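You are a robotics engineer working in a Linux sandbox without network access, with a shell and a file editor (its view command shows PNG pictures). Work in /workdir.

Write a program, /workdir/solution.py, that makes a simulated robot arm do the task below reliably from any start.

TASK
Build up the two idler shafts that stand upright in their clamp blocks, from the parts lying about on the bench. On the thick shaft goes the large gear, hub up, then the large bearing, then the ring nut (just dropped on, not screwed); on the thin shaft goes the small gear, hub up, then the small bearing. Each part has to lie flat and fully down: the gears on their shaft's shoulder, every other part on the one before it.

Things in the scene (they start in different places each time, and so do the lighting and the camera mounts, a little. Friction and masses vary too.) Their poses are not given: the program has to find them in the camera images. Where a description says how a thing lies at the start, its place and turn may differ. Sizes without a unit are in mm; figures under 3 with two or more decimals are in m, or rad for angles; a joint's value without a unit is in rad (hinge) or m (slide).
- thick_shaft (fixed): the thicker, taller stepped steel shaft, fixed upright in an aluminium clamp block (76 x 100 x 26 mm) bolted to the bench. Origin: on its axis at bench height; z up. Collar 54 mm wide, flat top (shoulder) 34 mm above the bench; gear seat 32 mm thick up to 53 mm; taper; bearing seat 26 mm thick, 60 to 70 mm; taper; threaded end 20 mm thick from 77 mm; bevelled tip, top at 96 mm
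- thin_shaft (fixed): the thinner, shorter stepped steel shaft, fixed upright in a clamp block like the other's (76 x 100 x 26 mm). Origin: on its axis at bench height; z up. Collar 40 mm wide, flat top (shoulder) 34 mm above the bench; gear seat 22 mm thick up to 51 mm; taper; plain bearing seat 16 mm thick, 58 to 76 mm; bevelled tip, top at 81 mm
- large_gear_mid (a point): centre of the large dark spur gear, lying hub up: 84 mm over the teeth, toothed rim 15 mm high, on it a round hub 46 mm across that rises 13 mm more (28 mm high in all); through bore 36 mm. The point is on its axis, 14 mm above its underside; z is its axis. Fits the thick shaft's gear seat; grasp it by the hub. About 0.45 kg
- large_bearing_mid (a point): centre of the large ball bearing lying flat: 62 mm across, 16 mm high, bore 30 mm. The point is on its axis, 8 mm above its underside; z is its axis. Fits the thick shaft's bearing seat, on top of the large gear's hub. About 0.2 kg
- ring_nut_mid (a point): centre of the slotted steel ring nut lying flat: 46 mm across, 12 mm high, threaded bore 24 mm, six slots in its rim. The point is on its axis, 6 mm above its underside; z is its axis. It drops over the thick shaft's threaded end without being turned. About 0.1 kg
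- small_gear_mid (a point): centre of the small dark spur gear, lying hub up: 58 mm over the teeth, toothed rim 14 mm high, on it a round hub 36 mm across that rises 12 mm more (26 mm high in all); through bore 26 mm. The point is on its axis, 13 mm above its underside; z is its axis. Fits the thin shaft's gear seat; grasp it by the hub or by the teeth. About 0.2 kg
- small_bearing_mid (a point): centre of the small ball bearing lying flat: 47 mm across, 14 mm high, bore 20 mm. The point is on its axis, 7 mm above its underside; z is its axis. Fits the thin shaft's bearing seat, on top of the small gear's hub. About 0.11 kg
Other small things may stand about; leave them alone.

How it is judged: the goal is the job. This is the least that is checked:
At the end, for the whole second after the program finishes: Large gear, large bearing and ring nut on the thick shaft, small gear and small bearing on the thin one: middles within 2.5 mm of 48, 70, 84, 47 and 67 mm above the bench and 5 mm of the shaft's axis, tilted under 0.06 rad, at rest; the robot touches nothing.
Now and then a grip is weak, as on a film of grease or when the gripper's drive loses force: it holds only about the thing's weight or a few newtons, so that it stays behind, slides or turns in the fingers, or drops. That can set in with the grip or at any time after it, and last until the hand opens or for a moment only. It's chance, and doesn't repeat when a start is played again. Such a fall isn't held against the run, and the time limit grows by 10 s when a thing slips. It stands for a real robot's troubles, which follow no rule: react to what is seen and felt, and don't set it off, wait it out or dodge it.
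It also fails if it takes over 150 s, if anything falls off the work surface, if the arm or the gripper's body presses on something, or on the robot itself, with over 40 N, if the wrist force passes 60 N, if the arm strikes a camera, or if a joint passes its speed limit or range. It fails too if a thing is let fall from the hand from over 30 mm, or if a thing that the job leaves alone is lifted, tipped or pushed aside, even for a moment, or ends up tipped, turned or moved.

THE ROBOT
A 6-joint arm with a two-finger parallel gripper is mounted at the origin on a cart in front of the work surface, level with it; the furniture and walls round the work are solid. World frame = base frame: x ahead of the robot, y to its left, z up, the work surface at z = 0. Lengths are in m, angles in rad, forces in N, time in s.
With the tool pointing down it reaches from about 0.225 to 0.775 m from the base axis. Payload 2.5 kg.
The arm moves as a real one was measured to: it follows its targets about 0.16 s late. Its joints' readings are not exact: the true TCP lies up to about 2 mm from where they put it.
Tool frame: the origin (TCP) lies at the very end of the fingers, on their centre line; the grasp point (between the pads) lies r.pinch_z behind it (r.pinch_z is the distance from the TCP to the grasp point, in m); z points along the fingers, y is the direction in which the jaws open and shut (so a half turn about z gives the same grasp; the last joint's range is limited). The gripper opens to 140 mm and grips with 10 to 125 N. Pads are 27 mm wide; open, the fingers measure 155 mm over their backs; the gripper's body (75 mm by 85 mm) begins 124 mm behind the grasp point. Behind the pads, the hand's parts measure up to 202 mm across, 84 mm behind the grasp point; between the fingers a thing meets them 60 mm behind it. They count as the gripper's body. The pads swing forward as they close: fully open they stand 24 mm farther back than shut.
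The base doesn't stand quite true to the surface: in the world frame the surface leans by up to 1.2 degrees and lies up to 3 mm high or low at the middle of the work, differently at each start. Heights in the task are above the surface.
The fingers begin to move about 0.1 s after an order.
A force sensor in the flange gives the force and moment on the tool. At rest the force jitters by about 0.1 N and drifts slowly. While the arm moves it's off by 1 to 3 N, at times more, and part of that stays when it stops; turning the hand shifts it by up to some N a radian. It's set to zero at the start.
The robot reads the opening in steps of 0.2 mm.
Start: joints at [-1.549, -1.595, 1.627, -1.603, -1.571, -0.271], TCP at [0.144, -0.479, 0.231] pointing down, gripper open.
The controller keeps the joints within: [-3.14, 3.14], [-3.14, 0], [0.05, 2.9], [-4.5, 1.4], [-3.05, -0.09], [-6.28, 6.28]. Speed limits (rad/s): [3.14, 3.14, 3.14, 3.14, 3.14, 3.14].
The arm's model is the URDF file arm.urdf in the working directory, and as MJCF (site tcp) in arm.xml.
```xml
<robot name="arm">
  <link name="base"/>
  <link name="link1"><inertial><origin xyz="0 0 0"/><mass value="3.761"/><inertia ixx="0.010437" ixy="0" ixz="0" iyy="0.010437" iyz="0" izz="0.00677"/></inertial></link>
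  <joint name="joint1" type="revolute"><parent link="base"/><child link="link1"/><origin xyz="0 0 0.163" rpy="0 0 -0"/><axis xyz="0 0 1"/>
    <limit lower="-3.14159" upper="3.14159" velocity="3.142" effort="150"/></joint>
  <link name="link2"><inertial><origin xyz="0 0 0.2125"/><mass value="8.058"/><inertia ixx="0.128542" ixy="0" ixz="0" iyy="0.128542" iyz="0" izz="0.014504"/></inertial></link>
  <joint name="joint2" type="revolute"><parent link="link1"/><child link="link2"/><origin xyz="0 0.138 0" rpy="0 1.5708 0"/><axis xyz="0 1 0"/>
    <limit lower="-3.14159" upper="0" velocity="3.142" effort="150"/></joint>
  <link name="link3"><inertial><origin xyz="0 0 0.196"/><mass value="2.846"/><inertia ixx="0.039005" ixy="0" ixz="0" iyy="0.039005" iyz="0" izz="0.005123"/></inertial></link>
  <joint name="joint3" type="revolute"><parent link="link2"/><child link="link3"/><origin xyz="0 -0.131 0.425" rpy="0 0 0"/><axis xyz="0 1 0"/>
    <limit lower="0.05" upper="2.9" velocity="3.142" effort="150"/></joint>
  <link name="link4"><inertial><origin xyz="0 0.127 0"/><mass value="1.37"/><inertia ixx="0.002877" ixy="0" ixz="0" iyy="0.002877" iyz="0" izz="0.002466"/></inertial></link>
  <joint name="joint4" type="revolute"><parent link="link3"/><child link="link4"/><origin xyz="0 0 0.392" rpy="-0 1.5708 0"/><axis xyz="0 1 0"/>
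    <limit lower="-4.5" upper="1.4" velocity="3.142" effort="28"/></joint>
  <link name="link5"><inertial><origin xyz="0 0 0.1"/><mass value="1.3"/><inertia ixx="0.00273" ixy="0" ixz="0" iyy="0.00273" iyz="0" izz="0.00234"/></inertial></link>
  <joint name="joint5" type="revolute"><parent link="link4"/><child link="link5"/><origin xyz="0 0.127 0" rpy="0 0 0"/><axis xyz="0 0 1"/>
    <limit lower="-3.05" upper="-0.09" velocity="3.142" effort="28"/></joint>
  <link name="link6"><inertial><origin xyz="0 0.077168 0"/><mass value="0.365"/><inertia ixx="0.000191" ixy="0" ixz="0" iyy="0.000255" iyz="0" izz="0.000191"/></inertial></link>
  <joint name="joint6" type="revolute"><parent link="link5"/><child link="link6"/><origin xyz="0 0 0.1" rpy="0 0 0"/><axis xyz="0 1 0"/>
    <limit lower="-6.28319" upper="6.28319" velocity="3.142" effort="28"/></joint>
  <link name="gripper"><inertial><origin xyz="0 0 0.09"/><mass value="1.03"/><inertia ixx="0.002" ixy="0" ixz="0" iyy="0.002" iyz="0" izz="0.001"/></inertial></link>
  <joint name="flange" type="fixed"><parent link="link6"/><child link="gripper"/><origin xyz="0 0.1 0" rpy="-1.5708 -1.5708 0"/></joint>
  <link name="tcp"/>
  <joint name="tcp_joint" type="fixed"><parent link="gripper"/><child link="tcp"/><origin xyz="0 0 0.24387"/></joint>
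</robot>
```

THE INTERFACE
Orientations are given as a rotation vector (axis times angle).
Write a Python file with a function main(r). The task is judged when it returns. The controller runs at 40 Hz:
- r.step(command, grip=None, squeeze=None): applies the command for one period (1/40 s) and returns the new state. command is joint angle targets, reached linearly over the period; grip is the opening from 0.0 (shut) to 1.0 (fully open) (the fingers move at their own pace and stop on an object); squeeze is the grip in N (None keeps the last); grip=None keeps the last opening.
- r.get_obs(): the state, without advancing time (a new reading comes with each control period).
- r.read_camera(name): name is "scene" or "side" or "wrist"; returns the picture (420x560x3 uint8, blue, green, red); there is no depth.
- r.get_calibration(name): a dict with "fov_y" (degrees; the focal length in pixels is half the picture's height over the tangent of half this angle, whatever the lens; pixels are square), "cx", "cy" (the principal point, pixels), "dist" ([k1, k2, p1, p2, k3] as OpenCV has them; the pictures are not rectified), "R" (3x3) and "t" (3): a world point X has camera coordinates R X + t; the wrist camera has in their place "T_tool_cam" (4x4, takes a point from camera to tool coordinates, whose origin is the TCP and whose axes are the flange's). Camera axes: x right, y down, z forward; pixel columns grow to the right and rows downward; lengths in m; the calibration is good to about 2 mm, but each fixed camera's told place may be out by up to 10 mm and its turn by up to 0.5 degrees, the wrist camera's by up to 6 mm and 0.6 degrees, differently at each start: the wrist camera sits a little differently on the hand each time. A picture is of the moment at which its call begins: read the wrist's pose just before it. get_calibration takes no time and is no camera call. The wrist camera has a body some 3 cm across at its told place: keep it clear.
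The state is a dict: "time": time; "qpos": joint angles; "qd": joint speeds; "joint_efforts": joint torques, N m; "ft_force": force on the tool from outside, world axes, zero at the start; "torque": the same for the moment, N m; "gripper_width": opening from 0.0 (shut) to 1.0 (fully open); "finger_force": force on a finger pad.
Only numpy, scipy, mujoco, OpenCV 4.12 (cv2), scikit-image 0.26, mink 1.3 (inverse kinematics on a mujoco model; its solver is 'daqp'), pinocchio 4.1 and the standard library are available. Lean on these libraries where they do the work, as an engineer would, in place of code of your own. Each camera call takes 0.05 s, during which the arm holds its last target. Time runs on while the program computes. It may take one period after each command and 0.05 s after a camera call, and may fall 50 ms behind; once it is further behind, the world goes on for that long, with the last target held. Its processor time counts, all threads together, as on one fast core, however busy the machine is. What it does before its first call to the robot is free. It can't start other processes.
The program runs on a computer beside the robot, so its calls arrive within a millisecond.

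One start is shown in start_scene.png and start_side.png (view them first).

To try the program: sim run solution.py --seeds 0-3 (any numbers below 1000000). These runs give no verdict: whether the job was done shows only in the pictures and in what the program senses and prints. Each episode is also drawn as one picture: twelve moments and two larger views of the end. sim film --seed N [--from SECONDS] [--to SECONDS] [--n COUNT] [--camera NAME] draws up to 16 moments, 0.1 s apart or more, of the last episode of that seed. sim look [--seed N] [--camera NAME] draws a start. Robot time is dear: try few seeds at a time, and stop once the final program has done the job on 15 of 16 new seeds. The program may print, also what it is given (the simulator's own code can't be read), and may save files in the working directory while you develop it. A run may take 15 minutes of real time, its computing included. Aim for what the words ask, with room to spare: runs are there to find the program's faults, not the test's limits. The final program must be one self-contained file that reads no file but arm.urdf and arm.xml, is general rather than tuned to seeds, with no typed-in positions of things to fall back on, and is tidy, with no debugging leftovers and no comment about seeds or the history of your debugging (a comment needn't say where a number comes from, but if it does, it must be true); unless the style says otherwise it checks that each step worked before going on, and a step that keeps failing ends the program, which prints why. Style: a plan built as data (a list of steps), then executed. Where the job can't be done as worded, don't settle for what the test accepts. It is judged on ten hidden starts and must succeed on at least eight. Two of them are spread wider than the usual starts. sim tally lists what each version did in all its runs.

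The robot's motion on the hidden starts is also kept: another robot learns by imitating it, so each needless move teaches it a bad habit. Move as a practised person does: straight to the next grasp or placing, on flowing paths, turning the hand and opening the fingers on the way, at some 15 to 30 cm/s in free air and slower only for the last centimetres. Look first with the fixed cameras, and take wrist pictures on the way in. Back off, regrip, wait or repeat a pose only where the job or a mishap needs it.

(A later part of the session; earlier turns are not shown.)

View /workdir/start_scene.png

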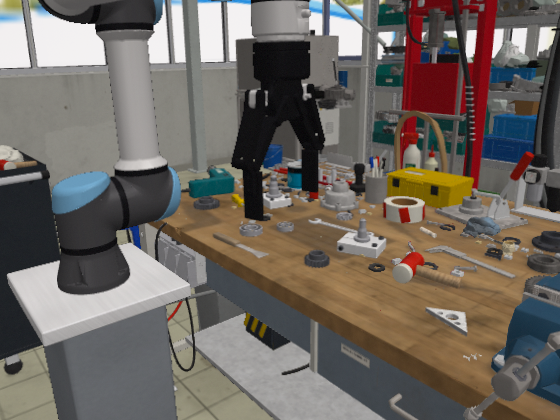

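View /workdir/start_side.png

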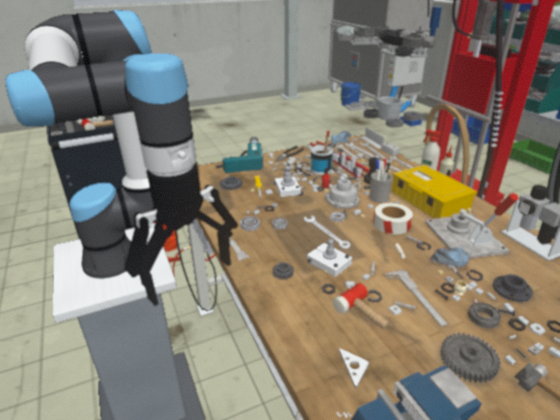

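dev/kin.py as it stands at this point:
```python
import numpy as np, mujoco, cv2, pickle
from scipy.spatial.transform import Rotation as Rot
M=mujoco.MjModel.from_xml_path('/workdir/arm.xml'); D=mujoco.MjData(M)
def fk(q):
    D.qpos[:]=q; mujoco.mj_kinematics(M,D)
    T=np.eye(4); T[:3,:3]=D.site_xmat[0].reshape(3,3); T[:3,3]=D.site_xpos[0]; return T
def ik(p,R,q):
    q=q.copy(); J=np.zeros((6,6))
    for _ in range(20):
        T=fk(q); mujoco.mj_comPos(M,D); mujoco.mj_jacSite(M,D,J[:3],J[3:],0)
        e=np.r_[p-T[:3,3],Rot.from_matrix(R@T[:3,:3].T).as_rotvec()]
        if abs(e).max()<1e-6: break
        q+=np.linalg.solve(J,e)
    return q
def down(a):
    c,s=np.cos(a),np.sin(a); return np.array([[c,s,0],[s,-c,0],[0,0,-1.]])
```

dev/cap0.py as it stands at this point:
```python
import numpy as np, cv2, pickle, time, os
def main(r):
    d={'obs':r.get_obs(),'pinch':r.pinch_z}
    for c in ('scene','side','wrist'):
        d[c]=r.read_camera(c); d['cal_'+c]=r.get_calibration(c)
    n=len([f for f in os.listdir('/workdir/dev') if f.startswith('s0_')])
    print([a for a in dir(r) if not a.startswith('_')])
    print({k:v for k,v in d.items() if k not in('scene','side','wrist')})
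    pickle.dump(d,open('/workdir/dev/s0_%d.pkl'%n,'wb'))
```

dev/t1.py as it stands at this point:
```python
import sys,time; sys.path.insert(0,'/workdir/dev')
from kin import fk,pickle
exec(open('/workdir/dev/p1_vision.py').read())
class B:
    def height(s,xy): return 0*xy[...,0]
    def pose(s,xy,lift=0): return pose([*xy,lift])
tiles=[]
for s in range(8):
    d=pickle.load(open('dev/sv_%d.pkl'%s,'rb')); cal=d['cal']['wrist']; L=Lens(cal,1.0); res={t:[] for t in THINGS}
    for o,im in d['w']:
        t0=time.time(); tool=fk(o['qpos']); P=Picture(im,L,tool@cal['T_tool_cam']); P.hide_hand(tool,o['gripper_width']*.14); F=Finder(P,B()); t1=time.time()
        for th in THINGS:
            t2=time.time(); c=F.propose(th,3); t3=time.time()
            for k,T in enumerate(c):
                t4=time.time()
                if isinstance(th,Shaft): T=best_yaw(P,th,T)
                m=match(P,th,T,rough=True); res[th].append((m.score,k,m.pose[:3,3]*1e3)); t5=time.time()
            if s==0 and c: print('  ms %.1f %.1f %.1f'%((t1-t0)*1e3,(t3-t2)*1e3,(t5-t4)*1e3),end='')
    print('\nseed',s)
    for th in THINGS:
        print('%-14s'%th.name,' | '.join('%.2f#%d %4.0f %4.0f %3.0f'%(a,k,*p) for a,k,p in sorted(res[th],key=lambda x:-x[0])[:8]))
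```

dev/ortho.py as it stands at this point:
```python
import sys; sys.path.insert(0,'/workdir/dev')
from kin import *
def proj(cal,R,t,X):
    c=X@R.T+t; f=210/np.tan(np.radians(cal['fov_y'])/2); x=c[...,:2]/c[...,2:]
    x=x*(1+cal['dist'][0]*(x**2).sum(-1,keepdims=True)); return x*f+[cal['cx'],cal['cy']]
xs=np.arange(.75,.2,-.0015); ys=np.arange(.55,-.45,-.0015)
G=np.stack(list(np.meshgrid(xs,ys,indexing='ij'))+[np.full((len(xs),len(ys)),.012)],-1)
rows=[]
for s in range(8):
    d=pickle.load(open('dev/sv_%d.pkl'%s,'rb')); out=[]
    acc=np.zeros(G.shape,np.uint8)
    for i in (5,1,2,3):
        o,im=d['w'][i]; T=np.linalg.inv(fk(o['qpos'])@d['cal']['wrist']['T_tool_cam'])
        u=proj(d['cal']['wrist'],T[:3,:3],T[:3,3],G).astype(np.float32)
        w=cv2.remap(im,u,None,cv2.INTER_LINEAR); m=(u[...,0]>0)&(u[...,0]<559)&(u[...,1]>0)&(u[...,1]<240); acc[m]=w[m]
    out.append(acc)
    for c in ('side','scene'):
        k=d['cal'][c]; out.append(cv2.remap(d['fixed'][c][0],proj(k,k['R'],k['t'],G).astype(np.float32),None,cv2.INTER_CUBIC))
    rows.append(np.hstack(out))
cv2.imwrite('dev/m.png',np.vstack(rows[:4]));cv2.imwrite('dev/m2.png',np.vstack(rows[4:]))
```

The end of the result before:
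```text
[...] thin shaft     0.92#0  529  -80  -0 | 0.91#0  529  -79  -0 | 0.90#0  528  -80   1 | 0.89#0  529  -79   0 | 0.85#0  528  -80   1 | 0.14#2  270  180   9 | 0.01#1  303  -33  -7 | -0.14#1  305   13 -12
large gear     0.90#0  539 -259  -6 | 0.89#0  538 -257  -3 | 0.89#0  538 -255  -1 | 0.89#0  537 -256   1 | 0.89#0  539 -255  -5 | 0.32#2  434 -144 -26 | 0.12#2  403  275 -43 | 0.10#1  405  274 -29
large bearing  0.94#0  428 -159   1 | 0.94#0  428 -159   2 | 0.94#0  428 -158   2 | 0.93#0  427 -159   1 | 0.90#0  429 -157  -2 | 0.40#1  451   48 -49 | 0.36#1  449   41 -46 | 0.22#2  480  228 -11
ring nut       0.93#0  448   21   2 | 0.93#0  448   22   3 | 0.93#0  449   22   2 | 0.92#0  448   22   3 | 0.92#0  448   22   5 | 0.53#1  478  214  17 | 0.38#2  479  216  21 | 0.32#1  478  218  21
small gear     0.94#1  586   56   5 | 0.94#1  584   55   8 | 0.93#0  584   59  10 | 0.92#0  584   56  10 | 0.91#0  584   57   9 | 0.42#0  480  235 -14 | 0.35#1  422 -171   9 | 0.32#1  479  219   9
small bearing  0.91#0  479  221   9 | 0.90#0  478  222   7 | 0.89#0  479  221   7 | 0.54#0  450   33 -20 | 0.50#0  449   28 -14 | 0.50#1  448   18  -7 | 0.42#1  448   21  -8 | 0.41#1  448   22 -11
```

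```bash
cd /workdir; cat > dev/t2.py <<'E'
import sys,time; sys.path.insert(0,'/workdir/dev')
from kin import fk,pickle
exec(open('/workdir/dev/p1_vision.py').read())
class B:
    def height(s,xy): return 0*xy[...,0]
    def pose(s,xy,lift=0): return pose([*xy,lift])
for s in range(8):
    d=pickle.load(open('dev/sv_%d.pkl'%s,'rb')); print('seed',s); R={}
    for c,b in (('side',1.2),('scene',.7)):
        cal=d['cal'][c]; L=Lens(cal,b); res=R[c]={t:[] for t in THINGS}; t0=time.time()
        P=Picture(d['fixed'][c][0],L,np.linalg.inv(pose(cal['t'],cal['R']))); F=Finder(P,B())
        for th in THINGS:
            for k,T in enumerate(F.propose(th,4)):
                if isinstance(th,Shaft): T=best_yaw(P,th,T)
                m=match(P,th,T,(SLIDE,),rough=True); res[th].append((m.score,k,m.pose[:2,3]*1e3))
        print(time.time()-t0)
    for th in THINGS:
        print('%-14s'%th.name,*['%-75s'%' | '.join('%.2f#%d %4.0f %4.0f'%(a,k,*p) for a,k,p in sorted(R[c][th],key=lambda x:-x[0])[:4]) for c in R])
E
OMP_NUM_THREADS=1 python3 dev/t2.py
```

```text
seed 0
0.23790264129638672
0.24521422386169434
thick shaft    0.87#1  652  275 | 0.83#0  559 -135 | -0.10#3  376 -293 | -0.15#2  658 -443 0.72#0  583 -122 | -0.14#1  353 -167 | -0.22#2  647 -450 | -0.26#3  368 -301
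thin shaft     0.89#0  559 -135 | 0.86#1  651  274 | -0.11#3  378 -292 | -0.14#2  657 -443 0.83#0  584 -121 | -0.07#1  352 -165 | -0.22#3  366 -301 | -0.24#2  648 -448
large gear     0.28#1  473 -233 | 0.14#3  642   80 | -0.05#2  566  305 | -0.09#0  663  158 -0.06#2  419  266 | -0.24#1  476 -237 | -0.41#0  669  152 | -0.41#3  386  155
large bearing  0.89#2  474 -226 | 0.65#1  564  304 | 0.28#0  678 -422 | -0.11#3  762  -97  0.82#0  495 -215 | 0.39#3  773   44 | -0.04#2  672 -429 | -0.16#1  468 -243
ring nut       0.49#1  392 -128 | 0.43#2  546 -402 | 0.42#0  404 -303 | 0.22#3  767  -91   0.28#1  413 -297 | 0.15#3  547 -403 | 0.06#0  342 -124 | -0.04#2  781  -88 
small gear     0.34#3  642   84 | 0.08#2  537 -535 | -0.05#0  642   51 | -0.26#1  512  -16 0.06#3  406  189 | 0.00#1  427  295 | -0.45#2  526  -16 | -0.70#0  668   56
small bearing  0.39#1  545 -403 | 0.32#3  404 -305 | 0.17#2  558  167 | 0.15#0  765  -94   0.18#3  412 -301 | 0.09#2  446 -379 | -0.02#0  338 -128 | -0.10#1  777  -92
seed 1
0.22321176528930664
0.23426008224487305
thick shaft    0.89#1  679 -205 | 0.75#2  689  149 | 0.26#0  312  468 | -0.11#3  432  494  0.79#0  682 -193 | 0.43#1  690  166 | 0.21#3  662  101 | 0.00#2  746  -42  
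thin shaft     0.87#1  679 -205 | 0.78#2  688  149 | 0.30#0  312  467 | -0.08#3  429  495  0.68#0  680 -193 | 0.56#1  690  164 | 0.17#3  666  102 | -0.01#2  743  -45 
large gear     0.95#0  379 -405 | 0.22#1  526  -62 | 0.14#2  589  -27 | -0.33#3  529 -282  0.13#0  365 -415 | -0.07#1  577  -21 | -0.25#2  515  -65 | -0.28#3  529 -217
large bearing  0.72#3  540  106 | 0.64#0  595  -16 | 0.52#1  542 -216 | -0.09#2  431  495  0.52#1  596   -1 | 0.38#2  765   37 | 0.20#0  530 -214 | 0.02#3  756  -50  
ring nut       0.56#3  491 -470 | 0.03#0  424  497 | -0.00#2  603 -516 | -0.04#1  477  495 0.86#2  550 -196 | 0.23#1  682 -421 | 0.06#0  487 -474 | -0.05#3  347   -3 
small gear     0.39#2  513  -51 | 0.34#3  593  -20 | 0.00#0  423  262 | -0.04#1  517 -278  0.02#3  389  175 | -0.19#1  419  262 | -0.22#2  518  -37 | -0.39#0  524 -275
small bearing  0.91#1  598   -7 | 0.07#3  603 -517 | -0.05#0  425  495 | -0.12#2  477  492 0.89#0  605   13 | 0.68#3  546 -201 | 0.17#2  679 -425 | 0.07#1  487 -474  
seed 2
0.2332315444946289
0.2471294403076172
thick shaft    0.84#2  685  246 | 0.83#0  559 -309 | 0.20#3  547 -370 | -0.12#1  676 -431  0.59#0  540 -317 | 0.29#2  644  191 | -0.14#1  615 -454 | -0.20#3  323  -93
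thin shaft     0.89#0  559 -309 | 0.84#2  684  245 | 0.26#3  550 -366 | -0.11#1  673 -431  0.67#0  540 -318 | 0.27#2  643  190 | -0.18#3  324  -91 | -0.19#1  619 -452
large gear     0.44#0  514  316 | 0.35#3  332 -300 | 0.23#1  771    3 | 0.16#2  660  101   0.03#3  376  174 | 0.01#2  377  184 | -0.21#1  412  276 | -0.24#0  501  304
large bearing  0.74#1  482  107 | 0.48#0  528 -196 | 0.30#2  695 -407 | 0.20#3  424 -443   0.69#3  480  108 | 0.27#1  498 -213 | 0.23#0  525  347 | -0.03#2  651 -428 
ring nut       0.61#1  430 -431 | 0.49#3  466 -115 | 0.44#0  444 -292 | 0.08#2  609 -501   0.18#3  419 -303 | 0.15#0  400 -455 | -0.04#1  762  -84 | -0.04#2  314  -83
small gear     0.29#2  661  105 | 0.06#3  783 -197 | 0.03#0  660   74 | -0.22#1  651  -27  0.14#2  398  261 | 0.14#0  401  289 | 0.00#3  386  181 | -0.86#1  636   47 
small bearing  0.65#0  428 -435 | 0.32#1  443 -294 | 0.17#3  787  -73 | 0.14#2  608 -502   0.82#1  479  116 | 0.24#3  664 -422 | 0.10#0  398 -456 | -0.12#2  756  -90 
seed 3
0.2413640022277832
0.25550174713134766
thick shaft    0.91#1  622 -169 | 0.82#0  673  160 | -0.06#3  575 -410 | -0.15#2  669 -442 0.78#0  610 -166 | 0.50#2  660  165 | -0.19#1  626 -449 | -0.31#3  298 -109
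thin shaft     0.89#0  673  160 | 0.87#1  622 -170 | 0.00#3  576 -410 | -0.14#2  671 -443  0.69#0  607 -167 | 0.68#2  661  167 | -0.24#1  629 -447 | -0.24#3  294 -112
large gear     0.42#0  557   61 | 0.39#1  462  -81 | -0.16#2  550  -76 | -0.22#3  620  -45 -0.04#1  521   42 | -0.05#0  639  127 | -0.29#2  534  -75 | -0.45#3  367  179
large bearing  0.84#2  561   66 | 0.46#0  551  148 | 0.40#1  460 -295 | 0.26#3  688 -418   0.68#1  547   72 | 0.15#0  435 -299 | 0.07#2  527  145 | 0.04#3  661 -429  
ring nut       0.46#0  555 -404 | 0.43#3  526 -308 | 0.22#2  610 -509 | 0.16#1  778  -93   0.32#2  677 -419 | 0.21#3  504 -312 | 0.04#0  331 -109 | -0.37#1  748  -96 
small gear     0.30#0  458 -296 | 0.26#2  564  -57 | 0.08#3  549 -533 | -0.09#1  650   46  -0.10#0  427 -305 | -0.29#3  517  -77 | -0.42#1  379  229 | -0.75#2  620   28
small bearing  0.90#3  464 -286 | 0.74#1  554  155 | 0.40#0  553 -405 | 0.11#2  776  -96   0.78#3  448 -285 | 0.11#1  409 -425 | -0.00#0  329 -113 | -0.42#2  745 -101
seed 4
0.23865914344787598
0.2519803047180176
thick shaft    0.87#0  541 -185 | 0.86#1  598  115 | -0.03#2  638 -345 | -0.16#3  668 -442 0.73#0  541 -175 | 0.67#1  596  123 | -0.11#2  621 -324 | -0.18#3  634 -442
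thin shaft     0.94#0  541 -185 | 0.85#1  598  115 | -0.02#2  637 -347 | -0.17#3  670 -442 0.86#0  542 -174 | 0.64#1  593  120 | -0.09#2  623 -327 | -0.22#3  639 -440
large gear     0.93#1  548  272 | 0.55#0  554  -38 | 0.02#2  641  -90 | -0.22#3  757  244  0.36#1  546  -31 | 0.19#0  402  191 | 0.19#2  396  183 | -0.10#3  503 -245 
large bearing  0.57#1  648  -78 | 0.48#0  406 -211 | 0.31#3  625 -358 | 0.24#2  685 -420   0.90#1  422  219 | 0.31#3  771   59 | 0.27#0  400 -203 | -0.01#2  668 -421 
ring nut       0.29#0  357 -139 | 0.15#1  770  -94 | 0.04#2  603 -510 | -0.07#3  418  510  0.26#2  684 -412 | 0.14#3  619 -333 | 0.04#0  356 -128 | -0.07#1  752  -95 
small gear     0.42#0  405 -212 | 0.18#3  783 -190 | 0.15#1  515   63 | -0.00#2  403  283  0.08#2  789 -179 | 0.01#0  396 -209 | -0.26#3  396  294 | -0.49#1  336  135
small bearing  0.95#0  409 -202 | 0.84#3  651  -73 | 0.24#1  357 -141 | 0.10#2  768  -97   0.92#0  412 -189 | 0.10#2  450 -396 | 0.00#1  353 -132 | -0.13#3  749  -98 
seed 5
0.24083256721496582
0.2572598457336426
thick shaft    0.90#1  641 -258 | 0.85#0  636  140 | 0.31#3  764   29 | -0.16#2  664 -441  0.78#0  625 -271 | 0.56#1  625  122 | 0.29#3  774   22 | -0.29#2  323  -30 
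thin shaft     0.91#0  637  140 | 0.85#1  641 -258 | 0.39#3  766   22 | -0.13#2  666 -442  0.76#0  624 -270 | 0.75#1  625  121 | 0.33#3  771   23 | -0.26#2  322  -28 
large gear     0.43#1  485  220 | 0.38#2  522  -43 | 0.33#0  395 -220 | 0.26#3  571  -44   0.16#2  505  -72 | -0.10#0  365  223 | -0.12#1  374 -242 | -0.13#3  537  -86
large bearing  0.94#0  398 -213 | 0.54#2  510 -180 | 0.29#1  683 -417 | 0.12#3  457   63   0.90#0  389 -224 | 0.70#2  386  259 | 0.40#1  490 -200 | 0.30#3  763   45  
ring nut       0.39#3  463 -409 | 0.37#2  458   70 | 0.19#1  777  -79 | 0.18#0  613 -507   0.09#1  443   48 | 0.03#0  359  -24 | -0.06#3  589 -520 | -0.21#2  747 -109
small gear     0.43#1  510  -29 | 0.29#3  564  -36 | 0.27#0  519   75 | -0.14#2  532 -533  0.15#2  493  -73 | 0.14#3  367  228 | 0.02#0  496  -46 | -0.21#1  542  -49 
small bearing  0.30#1  457   67 | 0.16#0  774  -82 | 0.14#3  612 -509 | -0.31#2  668  434  0.85#0  382  262 | -0.02#1  356  -28 | -0.10#2  434   40 | -0.34#3  747 -112
seed 6
0.2427821159362793
0.2578907012939453
thick shaft    0.87#0  610 -178 | 0.84#1  696  249 | -0.02#3  589 -394 | -0.20#2  682 -426 0.65#0  616 -164 | -0.04#3  447 -158 | -0.22#1  654 -428 | -0.32#2  318   13
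thin shaft     0.94#0  610 -177 | 0.84#1  695  248 | 0.04#3  591 -393 | -0.15#2  682 -426  0.84#0  617 -163 | -0.04#3  445 -162 | -0.24#1  662 -426 | -0.30#2  321   10
large gear     0.51#1  465  246 | 0.35#0  634   -5 | 0.16#2  527   99 | -0.03#3  532  -39  0.30#1  783   54 | 0.15#0  628    3 | -0.08#2  662  170 | -0.30#3  543  -21
large bearing  0.90#2  639    6 | 0.57#0  421 -167 | 0.54#1  534  129 | 0.19#3  587  197   0.87#1  646   26 | 0.68#2  634   12 | 0.31#0  418 -159 | -0.00#3  689 -404 
ring nut       0.96#0  424 -159 | 0.49#1  568 -384 | 0.45#3  502 -274 | 0.31#2  585  191   0.94#0  430 -145 | 0.26#1  501 -265 | 0.01#2  356   13 | -0.12#3  782  -65 
small gear     0.19#0  663   99 | 0.12#2  523  -39 | 0.06#3  786 -201 | 0.00#1  665   88   -0.05#3  791 -179 | -0.13#2  527  -25 | -0.16#0  528  -27 | -0.22#1  673  131
small bearing  0.87#0  423 -162 | 0.46#2  566 -385 | 0.34#3  501 -277 | 0.30#1  585  188   0.41#1  418 -161 | 0.19#0  449 -394 | 0.13#2  500 -268 | -0.19#3  778  -69 
seed 7
0.24063324928283691
0.25462818145751953
thick shaft    0.89#1  527  -68 | 0.76#0  632  208 | 0.09#3  616 -406 | 0.03#2  640 -313   0.69#0  528  -83 | 0.44#1  637  189 | -0.07#3  610 -465 | -0.08#2  610 -331
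thin shaft     0.87#1  527  -68 | 0.83#0  631  209 | 0.10#3  619 -405 | 0.07#2  640 -313   0.66#0  525  -86 | 0.55#1  637  186 | -0.08#2  610 -333 | -0.12#3  612 -461
large gear     0.91#3  535 -248 | 0.35#0  420 -164 | 0.29#1  579   63 | -0.19#2  471  220  -0.05#2  407  252 | -0.12#0  406 -187 | -0.16#3  379  170 | -0.22#1  472  205
large bearing  0.95#1  424 -152 | 0.54#0  442   24 | 0.46#2  470  228 | 0.27#3  682 -411   0.83#1  425 -164 | 0.37#2  772   45 | 0.28#0  441    9 | 0.15#3  404 -189  
ring nut       0.47#2  691 -406 | 0.42#1  605 -424 | 0.24#0  776  -73 | 0.07#3  596 -504   0.76#0  452   26 | 0.08#3  665 -427 | -0.10#1  763  -96 | -0.10#2  308  -91
small gear     0.24#3  640  -39 | 0.16#0  468  221 | 0.12#1  512   73 | -0.39#2  647   60  0.15#2  403  268 | 0.03#1  401 -192 | -0.05#0  471  203 | -0.37#3  511   47
small bearing  0.82#3  444   31 | 0.47#0  689 -408 | 0.16#1  773  -77 | -0.29#2  665  432  0.81#2  492  240 | 0.25#0  434   -1 | 0.04#3  661 -430 | -0.02#1  444 -460
```

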